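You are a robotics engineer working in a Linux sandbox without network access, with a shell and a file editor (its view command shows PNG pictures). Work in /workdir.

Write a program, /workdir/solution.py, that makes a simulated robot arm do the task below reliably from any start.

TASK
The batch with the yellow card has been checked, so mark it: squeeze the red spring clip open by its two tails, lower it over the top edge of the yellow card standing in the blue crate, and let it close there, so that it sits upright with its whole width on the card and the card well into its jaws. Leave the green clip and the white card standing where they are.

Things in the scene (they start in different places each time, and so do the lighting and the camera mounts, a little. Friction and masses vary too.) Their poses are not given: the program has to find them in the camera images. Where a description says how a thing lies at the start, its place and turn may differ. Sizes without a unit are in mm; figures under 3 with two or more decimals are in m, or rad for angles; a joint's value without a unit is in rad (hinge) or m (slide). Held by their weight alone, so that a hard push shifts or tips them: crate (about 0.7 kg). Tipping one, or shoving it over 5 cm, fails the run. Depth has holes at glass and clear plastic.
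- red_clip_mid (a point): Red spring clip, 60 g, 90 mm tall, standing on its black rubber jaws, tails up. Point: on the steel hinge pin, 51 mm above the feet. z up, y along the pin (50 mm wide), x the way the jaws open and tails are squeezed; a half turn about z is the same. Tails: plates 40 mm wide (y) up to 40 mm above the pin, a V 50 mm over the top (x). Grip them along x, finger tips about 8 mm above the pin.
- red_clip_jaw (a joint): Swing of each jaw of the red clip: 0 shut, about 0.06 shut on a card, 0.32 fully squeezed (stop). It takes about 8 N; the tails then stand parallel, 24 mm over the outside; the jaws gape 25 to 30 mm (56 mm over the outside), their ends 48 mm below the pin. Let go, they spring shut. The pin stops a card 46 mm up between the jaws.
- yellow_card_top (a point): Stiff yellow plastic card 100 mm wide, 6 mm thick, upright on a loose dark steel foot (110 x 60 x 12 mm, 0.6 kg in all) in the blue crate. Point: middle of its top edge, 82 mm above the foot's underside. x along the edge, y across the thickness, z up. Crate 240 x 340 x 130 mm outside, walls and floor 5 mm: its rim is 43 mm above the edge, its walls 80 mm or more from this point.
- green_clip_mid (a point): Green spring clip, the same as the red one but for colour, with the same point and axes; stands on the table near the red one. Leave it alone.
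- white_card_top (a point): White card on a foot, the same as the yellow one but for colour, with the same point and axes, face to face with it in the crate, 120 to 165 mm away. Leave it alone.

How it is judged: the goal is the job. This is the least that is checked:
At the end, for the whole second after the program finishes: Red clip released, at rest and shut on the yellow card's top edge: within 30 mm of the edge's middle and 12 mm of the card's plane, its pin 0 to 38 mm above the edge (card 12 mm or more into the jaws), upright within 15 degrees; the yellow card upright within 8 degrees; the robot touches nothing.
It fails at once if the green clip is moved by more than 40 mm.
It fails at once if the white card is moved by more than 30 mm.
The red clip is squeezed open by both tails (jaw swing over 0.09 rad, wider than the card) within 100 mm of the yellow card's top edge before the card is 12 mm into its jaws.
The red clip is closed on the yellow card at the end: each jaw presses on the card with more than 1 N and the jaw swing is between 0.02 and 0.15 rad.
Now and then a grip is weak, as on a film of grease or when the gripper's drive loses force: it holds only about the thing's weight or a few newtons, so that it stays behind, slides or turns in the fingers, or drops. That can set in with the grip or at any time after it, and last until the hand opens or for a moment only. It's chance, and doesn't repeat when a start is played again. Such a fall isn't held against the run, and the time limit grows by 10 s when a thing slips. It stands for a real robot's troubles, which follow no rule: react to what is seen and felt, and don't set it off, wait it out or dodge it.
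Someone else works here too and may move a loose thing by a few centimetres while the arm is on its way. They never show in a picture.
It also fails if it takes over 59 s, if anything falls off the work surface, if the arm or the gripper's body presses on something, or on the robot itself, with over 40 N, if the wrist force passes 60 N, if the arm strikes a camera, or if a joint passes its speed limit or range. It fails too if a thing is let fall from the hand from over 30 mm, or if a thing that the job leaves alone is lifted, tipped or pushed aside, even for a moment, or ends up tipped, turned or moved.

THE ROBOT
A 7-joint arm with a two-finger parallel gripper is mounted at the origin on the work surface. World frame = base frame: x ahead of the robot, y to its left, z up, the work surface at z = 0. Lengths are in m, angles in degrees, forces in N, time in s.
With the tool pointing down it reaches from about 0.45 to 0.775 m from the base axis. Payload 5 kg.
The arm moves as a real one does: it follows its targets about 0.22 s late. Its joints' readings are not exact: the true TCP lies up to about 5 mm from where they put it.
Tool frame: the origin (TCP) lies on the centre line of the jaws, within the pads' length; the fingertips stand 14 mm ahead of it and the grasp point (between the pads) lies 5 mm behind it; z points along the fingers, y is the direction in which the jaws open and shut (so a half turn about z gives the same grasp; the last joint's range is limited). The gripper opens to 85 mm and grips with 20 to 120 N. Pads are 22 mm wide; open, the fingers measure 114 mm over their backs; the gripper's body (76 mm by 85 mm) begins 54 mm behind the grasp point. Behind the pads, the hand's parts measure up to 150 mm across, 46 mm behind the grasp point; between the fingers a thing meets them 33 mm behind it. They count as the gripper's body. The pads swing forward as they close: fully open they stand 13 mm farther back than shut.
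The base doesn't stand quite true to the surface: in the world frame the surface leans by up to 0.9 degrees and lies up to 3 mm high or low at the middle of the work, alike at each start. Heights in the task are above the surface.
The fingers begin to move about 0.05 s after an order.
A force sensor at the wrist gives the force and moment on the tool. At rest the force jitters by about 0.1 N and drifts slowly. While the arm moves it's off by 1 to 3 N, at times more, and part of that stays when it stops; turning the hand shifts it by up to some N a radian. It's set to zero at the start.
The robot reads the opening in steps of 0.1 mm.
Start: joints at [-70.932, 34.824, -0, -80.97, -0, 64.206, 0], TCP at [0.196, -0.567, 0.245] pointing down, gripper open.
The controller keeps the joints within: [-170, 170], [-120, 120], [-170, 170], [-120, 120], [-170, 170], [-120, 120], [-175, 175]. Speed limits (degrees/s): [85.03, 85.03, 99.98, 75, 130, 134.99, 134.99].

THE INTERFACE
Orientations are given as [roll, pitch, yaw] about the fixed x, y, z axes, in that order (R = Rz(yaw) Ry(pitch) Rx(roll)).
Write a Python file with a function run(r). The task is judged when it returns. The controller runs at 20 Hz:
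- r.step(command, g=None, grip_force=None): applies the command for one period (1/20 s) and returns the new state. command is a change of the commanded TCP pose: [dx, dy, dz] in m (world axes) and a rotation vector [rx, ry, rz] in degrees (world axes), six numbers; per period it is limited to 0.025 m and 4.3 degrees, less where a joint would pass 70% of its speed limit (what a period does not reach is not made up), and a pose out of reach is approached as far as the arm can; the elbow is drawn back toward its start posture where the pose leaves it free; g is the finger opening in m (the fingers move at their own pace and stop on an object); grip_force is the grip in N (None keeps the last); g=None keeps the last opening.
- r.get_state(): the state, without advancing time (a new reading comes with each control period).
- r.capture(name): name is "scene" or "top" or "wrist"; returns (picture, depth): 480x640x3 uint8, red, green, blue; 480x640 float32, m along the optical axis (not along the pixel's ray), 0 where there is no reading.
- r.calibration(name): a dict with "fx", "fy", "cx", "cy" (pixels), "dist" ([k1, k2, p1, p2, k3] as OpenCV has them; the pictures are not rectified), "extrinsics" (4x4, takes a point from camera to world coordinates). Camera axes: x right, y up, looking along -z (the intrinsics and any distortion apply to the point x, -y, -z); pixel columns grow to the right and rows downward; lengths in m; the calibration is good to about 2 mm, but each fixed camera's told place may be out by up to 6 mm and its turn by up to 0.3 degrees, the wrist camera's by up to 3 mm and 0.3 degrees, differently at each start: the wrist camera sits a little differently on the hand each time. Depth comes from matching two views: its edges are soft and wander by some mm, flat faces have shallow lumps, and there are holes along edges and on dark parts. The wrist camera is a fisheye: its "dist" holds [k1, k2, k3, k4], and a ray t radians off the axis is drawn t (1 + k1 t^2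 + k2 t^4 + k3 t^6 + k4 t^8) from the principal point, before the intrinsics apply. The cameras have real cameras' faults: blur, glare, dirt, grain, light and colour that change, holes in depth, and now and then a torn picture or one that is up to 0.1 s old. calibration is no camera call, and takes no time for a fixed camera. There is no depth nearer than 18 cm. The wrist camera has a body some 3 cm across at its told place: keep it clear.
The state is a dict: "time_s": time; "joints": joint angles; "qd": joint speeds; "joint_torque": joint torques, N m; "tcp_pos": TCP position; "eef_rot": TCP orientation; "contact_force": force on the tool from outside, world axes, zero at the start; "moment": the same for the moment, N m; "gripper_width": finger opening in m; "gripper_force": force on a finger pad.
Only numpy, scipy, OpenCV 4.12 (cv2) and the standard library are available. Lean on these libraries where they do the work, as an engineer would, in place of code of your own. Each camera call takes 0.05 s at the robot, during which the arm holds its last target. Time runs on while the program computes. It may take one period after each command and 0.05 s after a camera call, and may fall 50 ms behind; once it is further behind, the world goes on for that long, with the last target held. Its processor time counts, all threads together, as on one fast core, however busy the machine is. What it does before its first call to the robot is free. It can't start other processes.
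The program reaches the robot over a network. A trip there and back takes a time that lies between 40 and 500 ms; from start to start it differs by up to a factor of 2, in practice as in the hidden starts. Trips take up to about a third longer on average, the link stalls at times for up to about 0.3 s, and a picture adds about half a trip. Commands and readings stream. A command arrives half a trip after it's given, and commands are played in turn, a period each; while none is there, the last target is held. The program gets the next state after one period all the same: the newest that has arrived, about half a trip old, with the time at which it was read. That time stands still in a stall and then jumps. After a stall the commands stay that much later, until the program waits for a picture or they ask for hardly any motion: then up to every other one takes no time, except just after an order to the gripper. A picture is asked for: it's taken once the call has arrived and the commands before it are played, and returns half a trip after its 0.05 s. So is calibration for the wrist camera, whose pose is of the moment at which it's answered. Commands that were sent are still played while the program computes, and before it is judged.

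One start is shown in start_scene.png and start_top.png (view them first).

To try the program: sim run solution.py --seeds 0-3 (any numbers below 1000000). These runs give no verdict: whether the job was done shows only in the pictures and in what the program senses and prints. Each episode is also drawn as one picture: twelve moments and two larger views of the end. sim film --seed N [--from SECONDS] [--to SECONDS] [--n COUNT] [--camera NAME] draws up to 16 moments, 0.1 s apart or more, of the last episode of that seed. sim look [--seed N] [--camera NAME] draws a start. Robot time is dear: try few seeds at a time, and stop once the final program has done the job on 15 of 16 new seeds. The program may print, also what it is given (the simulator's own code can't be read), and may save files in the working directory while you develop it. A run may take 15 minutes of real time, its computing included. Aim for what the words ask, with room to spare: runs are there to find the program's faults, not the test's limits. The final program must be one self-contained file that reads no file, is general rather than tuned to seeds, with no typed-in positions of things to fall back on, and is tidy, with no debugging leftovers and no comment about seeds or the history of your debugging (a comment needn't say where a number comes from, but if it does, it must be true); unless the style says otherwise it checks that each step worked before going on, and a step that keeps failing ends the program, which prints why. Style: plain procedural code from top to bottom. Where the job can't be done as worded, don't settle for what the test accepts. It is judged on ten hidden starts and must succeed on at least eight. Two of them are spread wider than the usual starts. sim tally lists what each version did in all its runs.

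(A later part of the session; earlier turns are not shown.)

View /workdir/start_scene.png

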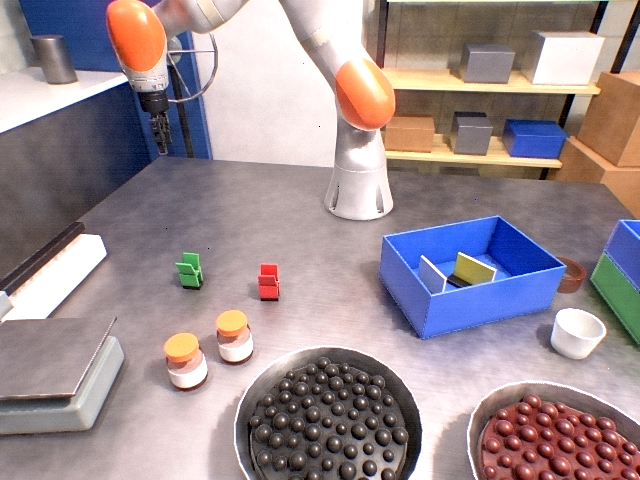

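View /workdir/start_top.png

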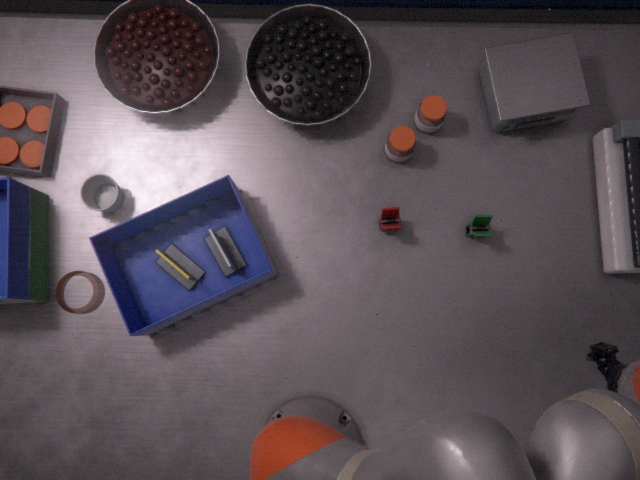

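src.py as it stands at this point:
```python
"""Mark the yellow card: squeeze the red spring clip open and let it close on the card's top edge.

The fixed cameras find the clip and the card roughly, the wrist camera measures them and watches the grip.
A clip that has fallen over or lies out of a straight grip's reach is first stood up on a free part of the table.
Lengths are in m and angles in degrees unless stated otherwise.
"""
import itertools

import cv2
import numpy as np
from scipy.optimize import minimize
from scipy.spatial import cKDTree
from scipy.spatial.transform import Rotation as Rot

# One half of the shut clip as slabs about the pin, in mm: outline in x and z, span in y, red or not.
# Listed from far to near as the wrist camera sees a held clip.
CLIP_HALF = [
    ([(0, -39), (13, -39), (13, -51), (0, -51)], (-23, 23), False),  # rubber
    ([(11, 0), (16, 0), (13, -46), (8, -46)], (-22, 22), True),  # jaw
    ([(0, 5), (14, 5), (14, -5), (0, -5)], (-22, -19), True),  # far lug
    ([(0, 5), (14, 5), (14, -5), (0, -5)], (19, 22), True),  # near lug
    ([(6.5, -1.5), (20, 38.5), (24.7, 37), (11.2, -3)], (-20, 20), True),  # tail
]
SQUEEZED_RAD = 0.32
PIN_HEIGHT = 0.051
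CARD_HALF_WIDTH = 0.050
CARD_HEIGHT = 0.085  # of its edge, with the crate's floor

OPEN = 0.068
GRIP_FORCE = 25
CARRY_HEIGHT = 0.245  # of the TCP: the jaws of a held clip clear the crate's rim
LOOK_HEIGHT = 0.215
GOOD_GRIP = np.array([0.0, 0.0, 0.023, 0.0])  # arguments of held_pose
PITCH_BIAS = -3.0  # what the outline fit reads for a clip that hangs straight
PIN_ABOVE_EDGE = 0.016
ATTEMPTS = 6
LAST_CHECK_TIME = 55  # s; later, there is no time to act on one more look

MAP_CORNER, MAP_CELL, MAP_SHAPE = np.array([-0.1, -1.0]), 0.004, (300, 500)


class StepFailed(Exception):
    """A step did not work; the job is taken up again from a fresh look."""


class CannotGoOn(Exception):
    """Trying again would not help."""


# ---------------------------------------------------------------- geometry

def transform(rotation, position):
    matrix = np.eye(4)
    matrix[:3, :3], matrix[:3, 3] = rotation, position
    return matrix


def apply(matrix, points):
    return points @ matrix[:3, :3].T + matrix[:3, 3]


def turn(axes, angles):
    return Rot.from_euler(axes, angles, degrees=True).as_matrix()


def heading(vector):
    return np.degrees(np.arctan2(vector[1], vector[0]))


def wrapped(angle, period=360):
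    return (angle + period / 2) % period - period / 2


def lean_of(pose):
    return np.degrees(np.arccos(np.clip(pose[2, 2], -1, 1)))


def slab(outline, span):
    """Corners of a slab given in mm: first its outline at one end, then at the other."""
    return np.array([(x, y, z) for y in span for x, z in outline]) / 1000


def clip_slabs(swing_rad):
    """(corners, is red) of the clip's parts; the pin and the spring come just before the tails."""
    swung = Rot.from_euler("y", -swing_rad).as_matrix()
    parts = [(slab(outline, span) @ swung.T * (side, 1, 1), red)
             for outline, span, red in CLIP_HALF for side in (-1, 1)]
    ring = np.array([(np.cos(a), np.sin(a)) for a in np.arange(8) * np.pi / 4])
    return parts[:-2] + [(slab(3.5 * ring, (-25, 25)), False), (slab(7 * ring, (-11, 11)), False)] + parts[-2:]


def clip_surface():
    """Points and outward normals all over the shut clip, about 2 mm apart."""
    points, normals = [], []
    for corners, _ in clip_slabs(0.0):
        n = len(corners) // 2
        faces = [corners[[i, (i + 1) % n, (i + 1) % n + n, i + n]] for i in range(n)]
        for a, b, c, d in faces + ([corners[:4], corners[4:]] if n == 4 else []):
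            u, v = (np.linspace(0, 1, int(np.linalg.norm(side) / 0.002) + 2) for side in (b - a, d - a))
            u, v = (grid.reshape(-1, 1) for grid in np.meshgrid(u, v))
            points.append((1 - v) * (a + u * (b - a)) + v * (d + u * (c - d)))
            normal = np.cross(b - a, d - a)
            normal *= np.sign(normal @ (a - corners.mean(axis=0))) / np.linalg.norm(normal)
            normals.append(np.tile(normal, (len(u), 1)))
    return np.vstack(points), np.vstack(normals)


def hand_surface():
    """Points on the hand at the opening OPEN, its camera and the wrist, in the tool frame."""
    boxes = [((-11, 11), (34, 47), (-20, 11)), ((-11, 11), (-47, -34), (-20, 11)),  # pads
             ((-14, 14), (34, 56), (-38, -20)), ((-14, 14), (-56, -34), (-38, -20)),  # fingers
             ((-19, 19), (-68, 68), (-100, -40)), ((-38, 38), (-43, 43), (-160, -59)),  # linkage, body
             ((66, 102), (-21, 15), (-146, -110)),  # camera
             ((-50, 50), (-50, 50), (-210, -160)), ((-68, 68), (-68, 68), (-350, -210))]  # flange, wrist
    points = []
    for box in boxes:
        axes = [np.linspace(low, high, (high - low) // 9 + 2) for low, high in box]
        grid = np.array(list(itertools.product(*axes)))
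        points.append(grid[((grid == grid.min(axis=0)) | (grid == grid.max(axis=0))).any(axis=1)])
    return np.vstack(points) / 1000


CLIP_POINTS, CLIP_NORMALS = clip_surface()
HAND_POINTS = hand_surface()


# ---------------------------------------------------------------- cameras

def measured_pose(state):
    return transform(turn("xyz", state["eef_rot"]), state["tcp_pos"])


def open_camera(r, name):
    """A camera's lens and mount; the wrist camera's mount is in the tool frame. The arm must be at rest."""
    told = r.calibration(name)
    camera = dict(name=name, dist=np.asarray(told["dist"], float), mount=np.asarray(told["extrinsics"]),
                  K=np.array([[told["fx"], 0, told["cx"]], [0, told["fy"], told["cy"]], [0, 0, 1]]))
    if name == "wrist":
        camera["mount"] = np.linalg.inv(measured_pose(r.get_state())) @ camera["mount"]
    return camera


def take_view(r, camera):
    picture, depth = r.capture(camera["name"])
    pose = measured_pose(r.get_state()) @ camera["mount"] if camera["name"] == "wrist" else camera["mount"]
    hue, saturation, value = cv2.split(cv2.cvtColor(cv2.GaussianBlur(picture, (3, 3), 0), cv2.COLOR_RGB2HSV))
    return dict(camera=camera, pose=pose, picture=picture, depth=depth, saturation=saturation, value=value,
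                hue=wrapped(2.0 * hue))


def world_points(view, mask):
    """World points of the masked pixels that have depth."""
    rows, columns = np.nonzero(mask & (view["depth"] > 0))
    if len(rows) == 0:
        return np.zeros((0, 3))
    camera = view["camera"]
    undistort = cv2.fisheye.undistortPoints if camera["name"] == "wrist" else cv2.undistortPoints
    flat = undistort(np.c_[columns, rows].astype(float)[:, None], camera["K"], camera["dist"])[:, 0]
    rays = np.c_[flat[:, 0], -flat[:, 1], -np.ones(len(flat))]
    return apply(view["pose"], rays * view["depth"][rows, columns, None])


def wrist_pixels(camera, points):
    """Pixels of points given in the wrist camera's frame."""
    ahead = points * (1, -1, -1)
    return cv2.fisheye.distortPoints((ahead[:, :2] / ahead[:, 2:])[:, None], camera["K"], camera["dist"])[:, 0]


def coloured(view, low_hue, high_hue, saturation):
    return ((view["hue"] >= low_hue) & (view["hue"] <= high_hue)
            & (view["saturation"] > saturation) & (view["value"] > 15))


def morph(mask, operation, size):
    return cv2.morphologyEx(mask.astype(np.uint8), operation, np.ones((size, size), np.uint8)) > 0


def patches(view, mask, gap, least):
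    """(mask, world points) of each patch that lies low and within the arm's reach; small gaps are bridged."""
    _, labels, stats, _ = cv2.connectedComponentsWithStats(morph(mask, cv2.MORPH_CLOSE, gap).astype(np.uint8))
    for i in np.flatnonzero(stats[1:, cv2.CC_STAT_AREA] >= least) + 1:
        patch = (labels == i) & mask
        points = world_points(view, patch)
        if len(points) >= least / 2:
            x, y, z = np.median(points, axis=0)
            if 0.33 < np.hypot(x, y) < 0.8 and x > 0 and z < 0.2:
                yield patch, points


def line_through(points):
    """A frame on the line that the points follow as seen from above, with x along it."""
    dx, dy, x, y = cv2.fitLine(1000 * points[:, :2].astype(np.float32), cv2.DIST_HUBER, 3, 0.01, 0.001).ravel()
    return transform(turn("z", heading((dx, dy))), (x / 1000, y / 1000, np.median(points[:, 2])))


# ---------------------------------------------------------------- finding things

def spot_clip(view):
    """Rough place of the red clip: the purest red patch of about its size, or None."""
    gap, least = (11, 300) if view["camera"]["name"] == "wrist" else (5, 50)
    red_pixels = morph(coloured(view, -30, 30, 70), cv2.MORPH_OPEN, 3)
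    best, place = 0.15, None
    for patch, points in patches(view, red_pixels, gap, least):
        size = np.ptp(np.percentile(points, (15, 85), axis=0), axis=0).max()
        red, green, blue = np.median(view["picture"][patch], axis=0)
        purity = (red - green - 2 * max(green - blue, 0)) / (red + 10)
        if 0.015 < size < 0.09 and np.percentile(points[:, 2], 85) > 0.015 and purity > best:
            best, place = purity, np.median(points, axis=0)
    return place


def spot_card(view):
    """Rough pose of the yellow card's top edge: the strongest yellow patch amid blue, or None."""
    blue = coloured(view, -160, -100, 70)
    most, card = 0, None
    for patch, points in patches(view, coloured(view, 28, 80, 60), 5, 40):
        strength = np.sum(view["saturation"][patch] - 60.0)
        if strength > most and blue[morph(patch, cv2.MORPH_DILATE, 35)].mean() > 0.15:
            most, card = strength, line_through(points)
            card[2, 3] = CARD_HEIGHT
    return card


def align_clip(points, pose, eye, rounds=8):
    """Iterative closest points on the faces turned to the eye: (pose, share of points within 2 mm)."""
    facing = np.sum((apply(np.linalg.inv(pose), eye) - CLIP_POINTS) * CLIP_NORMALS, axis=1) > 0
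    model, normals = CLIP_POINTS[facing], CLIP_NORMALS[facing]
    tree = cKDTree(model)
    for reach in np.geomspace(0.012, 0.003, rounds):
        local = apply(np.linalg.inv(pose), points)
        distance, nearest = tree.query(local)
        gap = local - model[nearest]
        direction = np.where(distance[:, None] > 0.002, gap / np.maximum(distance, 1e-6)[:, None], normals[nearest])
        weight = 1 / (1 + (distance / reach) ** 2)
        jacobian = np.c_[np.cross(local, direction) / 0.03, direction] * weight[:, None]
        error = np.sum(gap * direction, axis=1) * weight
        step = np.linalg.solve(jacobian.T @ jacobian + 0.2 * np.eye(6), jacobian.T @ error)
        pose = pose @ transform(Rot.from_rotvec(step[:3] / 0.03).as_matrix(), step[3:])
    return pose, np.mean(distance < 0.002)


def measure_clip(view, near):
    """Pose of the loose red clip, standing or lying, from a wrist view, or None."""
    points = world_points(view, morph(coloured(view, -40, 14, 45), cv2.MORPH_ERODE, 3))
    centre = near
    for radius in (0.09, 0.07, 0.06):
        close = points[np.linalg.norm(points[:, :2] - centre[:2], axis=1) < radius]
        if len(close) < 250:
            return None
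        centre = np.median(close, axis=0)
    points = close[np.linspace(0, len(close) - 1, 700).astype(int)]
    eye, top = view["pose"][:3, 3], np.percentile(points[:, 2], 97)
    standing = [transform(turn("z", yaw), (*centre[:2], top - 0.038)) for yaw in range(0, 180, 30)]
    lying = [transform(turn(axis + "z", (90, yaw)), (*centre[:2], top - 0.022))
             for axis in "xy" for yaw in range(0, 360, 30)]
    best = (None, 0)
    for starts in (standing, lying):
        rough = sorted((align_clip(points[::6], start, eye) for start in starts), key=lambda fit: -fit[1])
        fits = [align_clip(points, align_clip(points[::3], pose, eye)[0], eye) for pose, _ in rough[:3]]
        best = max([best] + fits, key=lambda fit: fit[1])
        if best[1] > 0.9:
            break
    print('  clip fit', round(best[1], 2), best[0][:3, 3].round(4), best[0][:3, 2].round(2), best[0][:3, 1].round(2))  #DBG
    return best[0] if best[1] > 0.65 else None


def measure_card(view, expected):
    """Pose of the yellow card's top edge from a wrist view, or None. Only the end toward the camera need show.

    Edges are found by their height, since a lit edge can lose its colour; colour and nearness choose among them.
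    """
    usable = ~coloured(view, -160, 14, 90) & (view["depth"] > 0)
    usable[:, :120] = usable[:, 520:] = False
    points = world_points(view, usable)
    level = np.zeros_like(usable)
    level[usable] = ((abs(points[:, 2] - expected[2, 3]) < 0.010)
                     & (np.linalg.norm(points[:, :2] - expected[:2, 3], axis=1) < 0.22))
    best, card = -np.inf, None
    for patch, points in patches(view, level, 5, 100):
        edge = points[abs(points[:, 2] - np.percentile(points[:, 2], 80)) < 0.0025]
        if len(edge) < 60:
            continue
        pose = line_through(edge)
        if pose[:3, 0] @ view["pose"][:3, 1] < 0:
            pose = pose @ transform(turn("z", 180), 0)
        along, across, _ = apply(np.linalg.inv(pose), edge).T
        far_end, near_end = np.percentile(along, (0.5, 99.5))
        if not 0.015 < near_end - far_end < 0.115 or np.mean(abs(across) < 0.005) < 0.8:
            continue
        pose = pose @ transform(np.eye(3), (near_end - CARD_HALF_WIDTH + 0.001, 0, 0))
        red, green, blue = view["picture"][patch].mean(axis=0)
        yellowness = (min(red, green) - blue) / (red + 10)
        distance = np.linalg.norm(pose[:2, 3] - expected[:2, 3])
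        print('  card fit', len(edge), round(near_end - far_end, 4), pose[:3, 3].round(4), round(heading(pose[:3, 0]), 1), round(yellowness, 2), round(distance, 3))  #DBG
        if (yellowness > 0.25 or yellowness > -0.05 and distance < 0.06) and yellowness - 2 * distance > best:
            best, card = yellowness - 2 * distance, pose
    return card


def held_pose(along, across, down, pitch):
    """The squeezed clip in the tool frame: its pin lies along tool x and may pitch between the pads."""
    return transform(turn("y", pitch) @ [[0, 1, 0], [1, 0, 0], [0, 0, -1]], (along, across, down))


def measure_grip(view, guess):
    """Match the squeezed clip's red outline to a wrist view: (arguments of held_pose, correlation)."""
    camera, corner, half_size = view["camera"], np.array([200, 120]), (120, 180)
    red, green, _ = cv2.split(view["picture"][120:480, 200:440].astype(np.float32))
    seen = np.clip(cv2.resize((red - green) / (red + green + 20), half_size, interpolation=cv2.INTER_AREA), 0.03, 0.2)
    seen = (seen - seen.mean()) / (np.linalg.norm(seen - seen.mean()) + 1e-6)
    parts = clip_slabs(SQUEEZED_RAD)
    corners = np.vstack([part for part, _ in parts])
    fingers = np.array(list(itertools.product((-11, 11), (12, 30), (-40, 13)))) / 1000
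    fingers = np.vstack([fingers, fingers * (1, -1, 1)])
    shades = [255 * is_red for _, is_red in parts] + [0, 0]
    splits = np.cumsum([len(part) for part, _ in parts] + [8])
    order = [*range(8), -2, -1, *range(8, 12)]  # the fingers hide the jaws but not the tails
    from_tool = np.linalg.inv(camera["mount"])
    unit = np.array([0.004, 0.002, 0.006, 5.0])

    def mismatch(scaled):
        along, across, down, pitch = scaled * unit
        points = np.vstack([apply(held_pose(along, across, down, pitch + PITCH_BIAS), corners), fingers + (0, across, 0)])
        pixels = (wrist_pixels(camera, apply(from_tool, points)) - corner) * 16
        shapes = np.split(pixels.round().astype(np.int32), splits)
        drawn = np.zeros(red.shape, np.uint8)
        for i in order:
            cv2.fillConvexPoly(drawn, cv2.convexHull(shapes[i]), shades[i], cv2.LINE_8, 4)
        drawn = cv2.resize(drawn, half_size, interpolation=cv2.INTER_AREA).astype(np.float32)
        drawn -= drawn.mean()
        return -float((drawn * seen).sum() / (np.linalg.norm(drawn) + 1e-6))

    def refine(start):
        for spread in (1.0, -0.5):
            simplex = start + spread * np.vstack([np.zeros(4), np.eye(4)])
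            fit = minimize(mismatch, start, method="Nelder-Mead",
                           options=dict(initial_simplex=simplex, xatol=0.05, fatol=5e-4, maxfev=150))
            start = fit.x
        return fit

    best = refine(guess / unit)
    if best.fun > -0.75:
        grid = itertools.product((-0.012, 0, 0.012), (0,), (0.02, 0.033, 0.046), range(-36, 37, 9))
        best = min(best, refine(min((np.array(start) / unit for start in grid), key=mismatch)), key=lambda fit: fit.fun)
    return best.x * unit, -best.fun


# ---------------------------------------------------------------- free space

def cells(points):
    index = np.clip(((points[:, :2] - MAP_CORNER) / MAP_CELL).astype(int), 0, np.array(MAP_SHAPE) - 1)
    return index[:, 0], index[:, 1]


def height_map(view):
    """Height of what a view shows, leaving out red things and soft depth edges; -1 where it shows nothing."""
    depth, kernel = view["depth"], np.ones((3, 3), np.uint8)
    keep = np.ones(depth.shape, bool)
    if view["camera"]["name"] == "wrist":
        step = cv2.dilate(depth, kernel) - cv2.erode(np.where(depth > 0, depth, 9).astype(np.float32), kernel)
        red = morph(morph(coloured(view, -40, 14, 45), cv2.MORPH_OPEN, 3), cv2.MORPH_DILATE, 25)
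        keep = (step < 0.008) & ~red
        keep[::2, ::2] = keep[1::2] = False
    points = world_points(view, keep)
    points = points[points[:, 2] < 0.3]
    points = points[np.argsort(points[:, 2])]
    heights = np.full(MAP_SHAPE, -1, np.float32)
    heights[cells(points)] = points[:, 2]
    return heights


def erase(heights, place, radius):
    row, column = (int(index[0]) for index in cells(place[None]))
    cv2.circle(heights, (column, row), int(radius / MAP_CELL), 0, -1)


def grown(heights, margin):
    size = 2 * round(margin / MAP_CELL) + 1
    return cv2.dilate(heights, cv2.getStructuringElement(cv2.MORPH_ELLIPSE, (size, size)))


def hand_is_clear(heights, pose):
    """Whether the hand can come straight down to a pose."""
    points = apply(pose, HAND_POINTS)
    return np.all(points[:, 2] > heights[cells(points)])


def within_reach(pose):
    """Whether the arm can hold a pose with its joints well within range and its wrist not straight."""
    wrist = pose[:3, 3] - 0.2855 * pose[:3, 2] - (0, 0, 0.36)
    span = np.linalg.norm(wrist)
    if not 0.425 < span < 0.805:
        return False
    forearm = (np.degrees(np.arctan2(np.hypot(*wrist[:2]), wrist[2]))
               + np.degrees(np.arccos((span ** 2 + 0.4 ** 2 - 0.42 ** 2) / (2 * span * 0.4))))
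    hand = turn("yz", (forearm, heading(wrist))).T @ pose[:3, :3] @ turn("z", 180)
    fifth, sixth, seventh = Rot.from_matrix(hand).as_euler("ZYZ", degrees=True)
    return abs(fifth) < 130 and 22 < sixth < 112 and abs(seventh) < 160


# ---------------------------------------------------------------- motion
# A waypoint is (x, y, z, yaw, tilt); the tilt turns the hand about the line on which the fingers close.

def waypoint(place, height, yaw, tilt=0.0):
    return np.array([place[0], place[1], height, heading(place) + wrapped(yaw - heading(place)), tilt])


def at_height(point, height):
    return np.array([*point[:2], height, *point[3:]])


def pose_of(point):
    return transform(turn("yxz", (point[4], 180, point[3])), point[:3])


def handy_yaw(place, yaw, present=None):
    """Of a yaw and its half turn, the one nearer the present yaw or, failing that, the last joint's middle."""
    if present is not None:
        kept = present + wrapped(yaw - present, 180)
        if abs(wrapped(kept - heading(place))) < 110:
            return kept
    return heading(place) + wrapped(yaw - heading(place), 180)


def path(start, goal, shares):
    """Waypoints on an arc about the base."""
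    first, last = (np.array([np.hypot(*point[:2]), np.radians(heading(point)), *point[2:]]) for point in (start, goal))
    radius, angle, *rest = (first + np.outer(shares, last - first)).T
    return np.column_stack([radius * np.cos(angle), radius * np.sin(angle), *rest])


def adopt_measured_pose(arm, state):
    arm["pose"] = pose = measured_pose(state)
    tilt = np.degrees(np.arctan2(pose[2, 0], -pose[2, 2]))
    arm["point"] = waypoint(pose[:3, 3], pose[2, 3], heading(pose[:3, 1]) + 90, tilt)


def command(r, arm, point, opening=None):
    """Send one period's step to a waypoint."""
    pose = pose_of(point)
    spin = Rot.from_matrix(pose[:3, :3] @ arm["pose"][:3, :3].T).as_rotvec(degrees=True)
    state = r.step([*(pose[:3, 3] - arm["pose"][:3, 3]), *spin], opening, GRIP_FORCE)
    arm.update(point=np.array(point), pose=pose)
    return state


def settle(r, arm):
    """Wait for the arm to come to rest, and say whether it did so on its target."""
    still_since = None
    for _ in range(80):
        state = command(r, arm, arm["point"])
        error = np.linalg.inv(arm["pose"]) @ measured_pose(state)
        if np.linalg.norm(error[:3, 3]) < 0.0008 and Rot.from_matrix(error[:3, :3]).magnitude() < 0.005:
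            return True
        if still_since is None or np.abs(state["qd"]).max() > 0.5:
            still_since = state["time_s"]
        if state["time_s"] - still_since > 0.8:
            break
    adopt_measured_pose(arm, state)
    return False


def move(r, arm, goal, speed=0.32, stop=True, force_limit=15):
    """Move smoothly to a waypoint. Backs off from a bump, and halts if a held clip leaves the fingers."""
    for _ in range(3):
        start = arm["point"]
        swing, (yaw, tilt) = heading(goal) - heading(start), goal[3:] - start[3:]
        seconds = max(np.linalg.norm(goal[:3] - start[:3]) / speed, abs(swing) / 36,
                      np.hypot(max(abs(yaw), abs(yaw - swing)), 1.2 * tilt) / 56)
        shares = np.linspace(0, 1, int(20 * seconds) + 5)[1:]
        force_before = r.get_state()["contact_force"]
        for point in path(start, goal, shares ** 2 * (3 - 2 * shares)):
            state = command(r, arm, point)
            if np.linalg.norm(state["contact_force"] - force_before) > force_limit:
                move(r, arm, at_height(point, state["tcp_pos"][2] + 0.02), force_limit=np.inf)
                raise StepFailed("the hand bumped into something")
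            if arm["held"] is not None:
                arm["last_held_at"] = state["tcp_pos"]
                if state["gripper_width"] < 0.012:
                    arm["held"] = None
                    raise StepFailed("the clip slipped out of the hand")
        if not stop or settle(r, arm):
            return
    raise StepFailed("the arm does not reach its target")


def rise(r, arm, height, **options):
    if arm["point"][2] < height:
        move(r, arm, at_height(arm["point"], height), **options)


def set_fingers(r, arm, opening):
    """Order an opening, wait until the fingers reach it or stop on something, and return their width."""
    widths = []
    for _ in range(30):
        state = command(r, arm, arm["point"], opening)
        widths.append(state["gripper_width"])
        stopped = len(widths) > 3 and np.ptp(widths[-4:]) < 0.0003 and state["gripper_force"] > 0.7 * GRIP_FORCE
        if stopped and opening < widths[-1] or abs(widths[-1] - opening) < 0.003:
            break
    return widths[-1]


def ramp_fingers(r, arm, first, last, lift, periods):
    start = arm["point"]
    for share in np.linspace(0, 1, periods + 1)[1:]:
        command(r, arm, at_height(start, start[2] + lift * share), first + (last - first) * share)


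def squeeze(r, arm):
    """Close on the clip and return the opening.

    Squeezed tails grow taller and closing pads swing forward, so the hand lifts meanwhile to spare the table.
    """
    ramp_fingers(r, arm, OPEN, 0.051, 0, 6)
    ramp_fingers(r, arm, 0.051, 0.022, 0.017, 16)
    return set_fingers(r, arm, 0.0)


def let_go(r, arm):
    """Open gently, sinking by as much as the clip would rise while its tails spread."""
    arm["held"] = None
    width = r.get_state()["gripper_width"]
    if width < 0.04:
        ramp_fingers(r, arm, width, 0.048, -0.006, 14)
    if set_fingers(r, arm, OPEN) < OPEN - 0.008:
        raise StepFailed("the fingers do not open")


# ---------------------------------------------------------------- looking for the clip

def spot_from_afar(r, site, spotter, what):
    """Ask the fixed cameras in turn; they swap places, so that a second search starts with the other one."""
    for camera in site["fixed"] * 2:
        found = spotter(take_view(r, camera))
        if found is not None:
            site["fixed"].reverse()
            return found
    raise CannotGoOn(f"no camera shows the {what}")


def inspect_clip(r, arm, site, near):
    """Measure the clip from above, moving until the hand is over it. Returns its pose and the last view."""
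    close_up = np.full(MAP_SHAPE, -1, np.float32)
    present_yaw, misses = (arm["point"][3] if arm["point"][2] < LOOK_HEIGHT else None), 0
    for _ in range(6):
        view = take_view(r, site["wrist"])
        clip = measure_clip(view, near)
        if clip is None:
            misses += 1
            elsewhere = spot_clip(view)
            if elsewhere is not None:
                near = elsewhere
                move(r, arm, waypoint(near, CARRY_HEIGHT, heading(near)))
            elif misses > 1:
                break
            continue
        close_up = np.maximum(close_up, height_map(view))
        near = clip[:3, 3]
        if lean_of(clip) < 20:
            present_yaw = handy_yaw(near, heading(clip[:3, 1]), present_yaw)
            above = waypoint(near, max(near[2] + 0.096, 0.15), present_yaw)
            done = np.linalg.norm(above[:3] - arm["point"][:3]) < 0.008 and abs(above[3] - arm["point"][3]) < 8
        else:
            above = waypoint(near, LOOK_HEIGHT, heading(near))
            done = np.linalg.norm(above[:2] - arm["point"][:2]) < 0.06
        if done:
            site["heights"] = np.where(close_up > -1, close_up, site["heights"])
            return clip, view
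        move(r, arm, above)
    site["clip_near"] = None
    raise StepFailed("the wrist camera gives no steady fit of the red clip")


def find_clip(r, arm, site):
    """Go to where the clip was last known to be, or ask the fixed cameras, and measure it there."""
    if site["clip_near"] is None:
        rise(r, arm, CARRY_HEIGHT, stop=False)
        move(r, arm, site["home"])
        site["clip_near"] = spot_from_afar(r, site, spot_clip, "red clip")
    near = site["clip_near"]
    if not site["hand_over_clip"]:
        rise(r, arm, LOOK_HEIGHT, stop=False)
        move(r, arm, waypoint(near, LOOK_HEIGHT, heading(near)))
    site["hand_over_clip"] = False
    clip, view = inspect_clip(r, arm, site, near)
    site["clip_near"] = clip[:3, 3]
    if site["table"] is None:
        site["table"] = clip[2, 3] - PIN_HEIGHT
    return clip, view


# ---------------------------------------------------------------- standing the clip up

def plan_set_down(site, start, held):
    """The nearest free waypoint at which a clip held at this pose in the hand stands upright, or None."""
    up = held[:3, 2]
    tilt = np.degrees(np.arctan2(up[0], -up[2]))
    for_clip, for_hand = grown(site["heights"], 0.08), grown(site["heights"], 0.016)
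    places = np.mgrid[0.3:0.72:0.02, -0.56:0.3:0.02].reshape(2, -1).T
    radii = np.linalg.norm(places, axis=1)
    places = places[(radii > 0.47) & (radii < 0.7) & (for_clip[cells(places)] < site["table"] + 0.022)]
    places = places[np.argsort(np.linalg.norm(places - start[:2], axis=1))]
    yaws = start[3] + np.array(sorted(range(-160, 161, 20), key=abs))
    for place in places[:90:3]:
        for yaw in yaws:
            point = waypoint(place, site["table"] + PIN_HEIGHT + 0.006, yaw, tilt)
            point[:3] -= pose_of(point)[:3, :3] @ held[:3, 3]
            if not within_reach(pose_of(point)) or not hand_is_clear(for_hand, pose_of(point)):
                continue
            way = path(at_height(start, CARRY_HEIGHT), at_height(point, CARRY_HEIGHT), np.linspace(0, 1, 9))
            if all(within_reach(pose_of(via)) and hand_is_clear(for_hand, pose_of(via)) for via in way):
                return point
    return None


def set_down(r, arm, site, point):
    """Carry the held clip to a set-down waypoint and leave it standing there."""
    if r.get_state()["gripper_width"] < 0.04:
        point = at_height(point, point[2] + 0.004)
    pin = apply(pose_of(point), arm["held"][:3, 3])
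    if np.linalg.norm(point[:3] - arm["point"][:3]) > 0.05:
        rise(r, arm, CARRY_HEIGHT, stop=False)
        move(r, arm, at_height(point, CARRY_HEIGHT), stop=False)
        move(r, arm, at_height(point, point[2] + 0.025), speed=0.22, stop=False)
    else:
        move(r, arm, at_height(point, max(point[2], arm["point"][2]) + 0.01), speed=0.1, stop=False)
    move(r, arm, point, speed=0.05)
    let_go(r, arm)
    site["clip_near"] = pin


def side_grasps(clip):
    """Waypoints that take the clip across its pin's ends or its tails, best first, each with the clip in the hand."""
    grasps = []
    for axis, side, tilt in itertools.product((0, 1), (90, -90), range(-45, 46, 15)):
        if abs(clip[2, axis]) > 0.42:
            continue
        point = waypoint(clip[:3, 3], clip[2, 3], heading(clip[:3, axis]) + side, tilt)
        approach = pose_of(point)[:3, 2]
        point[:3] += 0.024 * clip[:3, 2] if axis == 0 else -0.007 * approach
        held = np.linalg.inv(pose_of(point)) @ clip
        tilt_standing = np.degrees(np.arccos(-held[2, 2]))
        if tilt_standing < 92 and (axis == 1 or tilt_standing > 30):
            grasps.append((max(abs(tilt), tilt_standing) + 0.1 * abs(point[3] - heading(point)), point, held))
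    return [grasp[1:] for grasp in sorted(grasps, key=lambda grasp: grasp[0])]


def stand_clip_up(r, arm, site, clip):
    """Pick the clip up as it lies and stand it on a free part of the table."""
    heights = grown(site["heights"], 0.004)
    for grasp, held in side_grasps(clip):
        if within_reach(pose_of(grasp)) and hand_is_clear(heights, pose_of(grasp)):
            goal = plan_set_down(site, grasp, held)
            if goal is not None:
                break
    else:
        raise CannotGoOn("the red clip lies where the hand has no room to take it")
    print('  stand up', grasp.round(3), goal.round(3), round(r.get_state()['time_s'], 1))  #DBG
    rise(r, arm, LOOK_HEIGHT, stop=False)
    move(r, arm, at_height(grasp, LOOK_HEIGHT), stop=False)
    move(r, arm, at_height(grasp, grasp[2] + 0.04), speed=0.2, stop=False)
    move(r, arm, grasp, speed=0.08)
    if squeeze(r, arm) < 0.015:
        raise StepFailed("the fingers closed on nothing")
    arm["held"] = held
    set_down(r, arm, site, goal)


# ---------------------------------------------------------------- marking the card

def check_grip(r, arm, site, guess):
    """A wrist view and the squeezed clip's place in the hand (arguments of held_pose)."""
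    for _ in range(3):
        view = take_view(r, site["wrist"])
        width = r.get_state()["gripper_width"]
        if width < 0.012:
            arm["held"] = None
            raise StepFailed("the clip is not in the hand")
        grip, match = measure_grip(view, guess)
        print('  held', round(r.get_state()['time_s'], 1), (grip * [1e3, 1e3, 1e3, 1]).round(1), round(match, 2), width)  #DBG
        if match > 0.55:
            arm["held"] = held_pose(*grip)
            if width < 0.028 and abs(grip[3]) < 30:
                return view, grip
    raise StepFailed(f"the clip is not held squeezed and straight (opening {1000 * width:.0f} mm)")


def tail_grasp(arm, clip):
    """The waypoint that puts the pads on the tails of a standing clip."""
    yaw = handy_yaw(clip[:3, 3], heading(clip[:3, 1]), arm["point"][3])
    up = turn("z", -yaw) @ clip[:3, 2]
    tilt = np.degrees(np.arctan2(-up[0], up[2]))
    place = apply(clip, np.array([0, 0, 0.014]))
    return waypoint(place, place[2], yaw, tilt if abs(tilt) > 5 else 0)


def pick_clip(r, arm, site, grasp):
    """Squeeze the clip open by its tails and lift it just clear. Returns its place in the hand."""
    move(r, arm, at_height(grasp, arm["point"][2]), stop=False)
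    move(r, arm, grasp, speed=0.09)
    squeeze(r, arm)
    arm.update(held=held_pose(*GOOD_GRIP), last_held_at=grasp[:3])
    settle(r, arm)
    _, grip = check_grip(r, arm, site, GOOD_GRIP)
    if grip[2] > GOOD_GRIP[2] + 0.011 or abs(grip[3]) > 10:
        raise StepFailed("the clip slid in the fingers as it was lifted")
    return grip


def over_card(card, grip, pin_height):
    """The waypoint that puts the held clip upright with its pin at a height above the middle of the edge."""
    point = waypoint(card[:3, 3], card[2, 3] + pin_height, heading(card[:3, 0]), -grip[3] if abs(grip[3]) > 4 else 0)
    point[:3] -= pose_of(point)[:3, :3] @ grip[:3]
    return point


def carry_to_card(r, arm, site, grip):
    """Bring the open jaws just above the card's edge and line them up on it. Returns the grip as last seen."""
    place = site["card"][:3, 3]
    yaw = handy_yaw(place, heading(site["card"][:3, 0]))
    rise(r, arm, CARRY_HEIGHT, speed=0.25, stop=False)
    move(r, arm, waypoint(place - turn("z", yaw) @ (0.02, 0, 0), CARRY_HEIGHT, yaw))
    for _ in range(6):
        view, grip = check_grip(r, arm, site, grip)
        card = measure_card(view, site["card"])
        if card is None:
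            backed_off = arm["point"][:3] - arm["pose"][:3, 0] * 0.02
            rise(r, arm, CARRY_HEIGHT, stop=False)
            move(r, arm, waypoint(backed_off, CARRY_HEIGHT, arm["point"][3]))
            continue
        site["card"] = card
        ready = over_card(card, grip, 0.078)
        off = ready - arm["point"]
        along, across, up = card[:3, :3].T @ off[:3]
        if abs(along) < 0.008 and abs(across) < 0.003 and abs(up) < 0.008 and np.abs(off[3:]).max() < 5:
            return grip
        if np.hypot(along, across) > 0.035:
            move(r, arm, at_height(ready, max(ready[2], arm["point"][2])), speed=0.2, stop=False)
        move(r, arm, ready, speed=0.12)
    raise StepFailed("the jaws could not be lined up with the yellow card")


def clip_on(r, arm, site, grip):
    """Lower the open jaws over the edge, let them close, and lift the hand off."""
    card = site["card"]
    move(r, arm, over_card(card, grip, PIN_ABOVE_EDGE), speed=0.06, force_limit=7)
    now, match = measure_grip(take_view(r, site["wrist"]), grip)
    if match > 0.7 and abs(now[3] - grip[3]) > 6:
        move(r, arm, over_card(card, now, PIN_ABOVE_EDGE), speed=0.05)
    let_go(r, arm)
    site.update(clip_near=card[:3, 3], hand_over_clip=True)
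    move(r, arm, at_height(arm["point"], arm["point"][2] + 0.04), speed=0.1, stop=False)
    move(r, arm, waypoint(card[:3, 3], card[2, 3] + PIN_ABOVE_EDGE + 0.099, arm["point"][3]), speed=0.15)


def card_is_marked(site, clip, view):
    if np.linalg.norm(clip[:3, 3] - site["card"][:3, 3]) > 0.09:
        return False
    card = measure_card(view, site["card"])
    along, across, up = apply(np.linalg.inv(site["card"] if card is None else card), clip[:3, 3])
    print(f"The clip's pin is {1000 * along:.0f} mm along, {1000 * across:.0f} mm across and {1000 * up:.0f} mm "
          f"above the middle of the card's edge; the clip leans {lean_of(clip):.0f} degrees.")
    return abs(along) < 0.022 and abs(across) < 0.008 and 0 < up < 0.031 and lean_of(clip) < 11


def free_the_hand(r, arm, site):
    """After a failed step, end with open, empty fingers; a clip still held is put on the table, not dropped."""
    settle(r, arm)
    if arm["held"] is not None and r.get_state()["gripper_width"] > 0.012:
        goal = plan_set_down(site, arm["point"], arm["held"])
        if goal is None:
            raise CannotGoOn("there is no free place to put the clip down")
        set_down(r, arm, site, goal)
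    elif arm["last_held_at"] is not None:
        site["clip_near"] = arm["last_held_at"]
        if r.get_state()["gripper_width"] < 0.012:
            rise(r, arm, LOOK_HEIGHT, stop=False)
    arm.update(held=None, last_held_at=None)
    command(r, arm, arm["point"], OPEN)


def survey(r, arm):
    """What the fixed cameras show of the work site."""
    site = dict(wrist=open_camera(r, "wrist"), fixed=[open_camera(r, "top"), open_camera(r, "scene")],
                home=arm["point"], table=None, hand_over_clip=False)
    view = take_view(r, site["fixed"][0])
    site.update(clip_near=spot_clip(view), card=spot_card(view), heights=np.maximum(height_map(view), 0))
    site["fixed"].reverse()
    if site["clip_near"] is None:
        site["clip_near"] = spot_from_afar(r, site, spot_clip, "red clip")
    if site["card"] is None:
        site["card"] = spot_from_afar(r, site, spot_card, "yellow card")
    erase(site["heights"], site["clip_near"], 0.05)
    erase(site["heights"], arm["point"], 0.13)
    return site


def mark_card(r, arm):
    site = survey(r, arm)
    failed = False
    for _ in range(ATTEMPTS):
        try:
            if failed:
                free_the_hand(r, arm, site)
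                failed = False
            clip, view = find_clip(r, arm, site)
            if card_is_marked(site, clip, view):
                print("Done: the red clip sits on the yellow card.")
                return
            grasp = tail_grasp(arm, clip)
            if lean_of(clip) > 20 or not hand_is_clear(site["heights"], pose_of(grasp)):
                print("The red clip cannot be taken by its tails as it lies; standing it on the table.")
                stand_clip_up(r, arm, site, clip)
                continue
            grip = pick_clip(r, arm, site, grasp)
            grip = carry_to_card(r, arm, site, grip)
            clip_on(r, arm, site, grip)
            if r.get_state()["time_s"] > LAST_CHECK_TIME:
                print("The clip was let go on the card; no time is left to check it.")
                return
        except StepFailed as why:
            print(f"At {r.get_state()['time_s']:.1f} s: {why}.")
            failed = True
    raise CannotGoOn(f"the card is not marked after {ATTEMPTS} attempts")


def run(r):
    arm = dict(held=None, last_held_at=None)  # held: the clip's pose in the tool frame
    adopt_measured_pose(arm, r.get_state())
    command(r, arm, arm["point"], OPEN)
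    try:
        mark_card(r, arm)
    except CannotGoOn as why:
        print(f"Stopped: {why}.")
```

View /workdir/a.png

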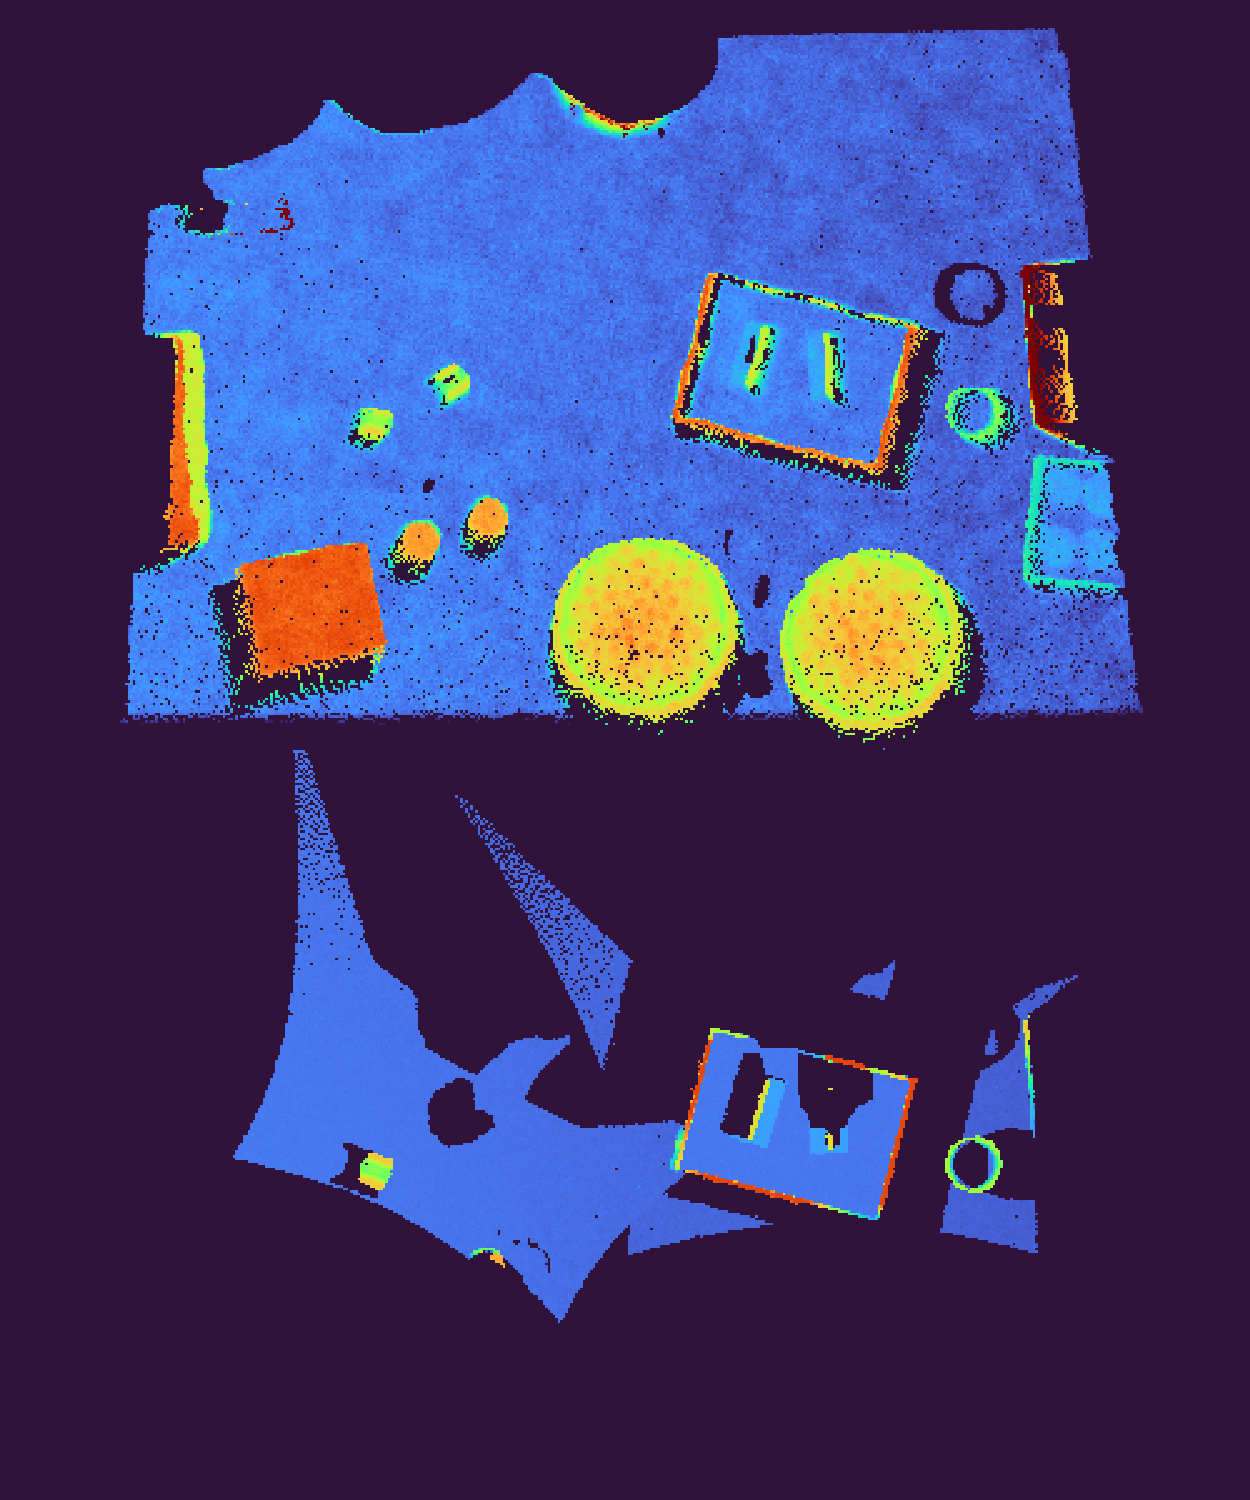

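```bash
cd /workdir; python3 - <<'E'
s=open('src.py').read()
a=s.index("def height_map");b=s.index("def erase")
s=s[:a]+'''def height_map(view):
    """Height of what a view shows, leaving out red things and soft depth edges; -1 where it shows nothing."""
    depth, kernel = view["depth"], np.ones((3, 3), np.uint8)
    keep = depth > 0
    keep[::2, ::2] = keep[1::2, 1::2] = False
    if view["camera"]["name"] == "wrist":
        step = cv2.dilate(depth, kernel) - cv2.erode(np.where(depth > 0, depth, np.inf), kernel)
        red = morph(morph(coloured(view, -40, 14, 45), cv2.MORPH_OPEN, 3), cv2.MORPH_DILATE, 25)
        keep &= (step < 0.008) & ~red
        keep[1::2] = False
    points = world_points(view, keep)
    crate_wall = coloured(view, -160, -100, 120)[keep] & (points[:, 2] > 0.05)
    points[crate_wall, 2] = np.maximum(points[crate_wall, 2], RIM_HEIGHT)
    points = points[points[:, 2] < 0.3]
    heights = np.full(MAP_SHAPE, -1, np.float32)
    np.maximum.at(heights, cells(points), points[:, 2].astype(np.float32))
    return heights


'''+s[b:]
s=s.replace("CARD_HEIGHT = 0.085  # of its edge, with the crate's floor\n","CARD_HEIGHT = 0.087  # of its edge, with the crate's floor\nRIM_HEIGHT = 0.130\n")
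s=s.replace("heights=np.maximum(height_map(view), 0))\n","heights=height_map(view))\n    site[\"heights\"][site[\"heights\"] < 0.03] = 0  # from afar, lower things are lost in the noise\n")
s=s.replace('''    arm["held"] = None
    width = r.get''','''    arm.update(held=None, last_held_at=None)
    width = r.get''')
open('src.py','w').write(s)
E
cat > drop.py <<'E'

# dev only: let the clip go at a chosen stage of the first carry
_cmd=command; _st=dict(done=False)
def command(r,arm,point,opening=None):
    if not _st['done'] and arm['held'] is not None and point[2]>DROPZ and point[1]>DROPY:
        _st['done']=True; print('DEV DROP',point.round(3))
        for i in range(6): _cmd(r,arm,point,0.06)
        return _cmd(r,arm,point,0.0)
    return _cmd(r,arm,point,opening)
E
(cat src.py; echo "DROPZ=.2;DROPY=-1"; cat drop.py rec.py) > dev.py; sim run dev.py --seeds 12-14
```

```text
seed 12: ran (28.86 s, 0.53 s of it while the program computed)
  peaks (forces smoothed over 0.04 s; joint_speed as a share of its limit): {'wrist_N': 14.93, 'joint_speed': 0.39}
  printed:
      clip fit 0.98 [ 0.4184 -0.1513  0.0551] [-0.    0.01  1.  ] [-0.87  0.5  -0.01]
      clip fit 0.98 [ 0.4182 -0.1514  0.0548] [-0.01  0.    1.  ] [-0.87  0.49 -0.01]
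      held 8.5 [ 0.7  0.8 21.9  0.1] 0.85 0.023232
    DEV DROP [  0.418  -0.151   0.208 -29.192   0.   ]
    At 9.9 s: the clip slipped out of the hand.
      clip fit 0.98 [ 0.4174 -0.1739  0.0549] [-0.02 -0.    1.  ] [-0.97  0.23 -0.01]
      clip fit 0.99 [ 0.4174 -0.1741  0.0549] [-0.01 -0.    1.  ] [-0.98  0.22 -0.01]
      held 16.9 [ 0.8  0.7 21.2 -0.5] 0.85 0.023232
      held 20.7 [ 0.9  0.7 20.6 -0.8] 0.93 0.023232
      card fit 655 0.0656 [0.6359 0.23   0.0893] 103.1 0.36 0.008
      card fit 217 0.0253 [0.5627 0.1025 0.0897] 145.6 -0.16 0.15
      held 22.3 [ 0.9  0.7 20.6 -0.9] 0.91 0.023232
      card fit 864 0.0526 [0.6362 0.2308 0.089 ] 103.6 0.35 0.001
      card fit 192 0.0172 [0.5648 0.1066 0.0893] 150.8 -0.17 0.142
      clip fit 0.97 [0.6361 0.2294 0.1085] [ 0.   -0.02  1.  ] [ 0.23 -0.97 -0.02]
      card fit 421 0.0279 [0.6362 0.2311 0.089 ] 104.7 0.38 0.0
      card fit 163 0.0152 [0.656  0.1487 0.0895] 104.6 0.25 0.084
    The clip's pin is -2 mm along, 1 mm across and 19 mm above the middle of the card's edge; the clip leans 1 degrees.
    Done: the red clip sits on the yellow card.
    rec 1.4500_17815
seed 13: ran (18.3 s, 0.7 s of it while the program computed)
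  peaks (forces smoothed over 0.04 s; joint_speed as a share of its limit): {'wrist_N': 9.97, 'joint_speed': 0.43}; upsets: ['red_clip was moved 32 mm at 2.4 s']
  printed:
      clip fit 0.94 [ 0.5019 -0.177   0.0543] [-0.01  0.    1.  ] [-0.44  0.9  -0.  ]
      clip fit 0.99 [ 0.5008 -0.1757  0.054 ] [-0.01  0.01  1.  ] [-0.43  0.9  -0.02]
      held 10.4 [ 0.4  2.3 21.8 -0.2] 0.88 0.023232
    DEV DROP [  0.501  -0.175   0.208 -64.573   0.   ]
    At 11.8 s: the clip slipped out of the hand.
      clip fit 0.99 [ 0.451  -0.0911  0.022 ] [0.09 0.99 0.12] [-1.    0.09 -0.01]
      clip fit 0.96 [ 0.4512 -0.0909  0.0224] [0.08 0.99 0.12] [-1.    0.08 -0.01]
    The red clip cannot be taken by its tails as it lies; standing it on the table.
    Stopped: the red clip lies where the hand has no room to take it.
    rec 1.4734_17796
seed 14: ran (23.17 s, 0.53 s of it while the program computed)
  peaks (forces smoothed over 0.04 s; joint_speed as a share of its limit): {'wrist_N': 6.75, 'joint_speed': 0.53}
  printed:
      clip fit 0.95 [ 0.6353 -0.2951  0.0549] [-0.02 -0.01  1.  ] [0.3  0.95 0.02]
      clip fit 0.99 [ 0.6369 -0.2915  0.0543] [-0.    0.01  1.  ] [ 0.32  0.95 -0.01]
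      held 10.7 [ 2.1  1.5 19.9 -1. ] 0.89 0.023232
    DEV DROP [   0.637   -0.291    0.208 -108.371    0.   ]
    At 12.2 s: the clip slipped out of the hand.
      clip fit 0.95 [ 0.551  -0.2988  0.0416] [0.1  0.94 0.31] [-0.98  0.04  0.18]
      clip fit 0.96 [ 0.5297 -0.2747  0.0233] [-0.99  0.09  0.12] [-0.09 -1.    0.01]
    The red clip cannot be taken by its tails as it lies; standing it on the table.
    Stopped: the red clip lies where the hand has no room to take it.
    rec 1.4534_17802
seed 12 drawn, picture: /workdir/pics/film_20_12.png
seed 13 drawn, picture: /workdir/pics/film_20_13.png
seed 14 drawn, picture: /workdir/pics/film_20_14.png
3 run
```

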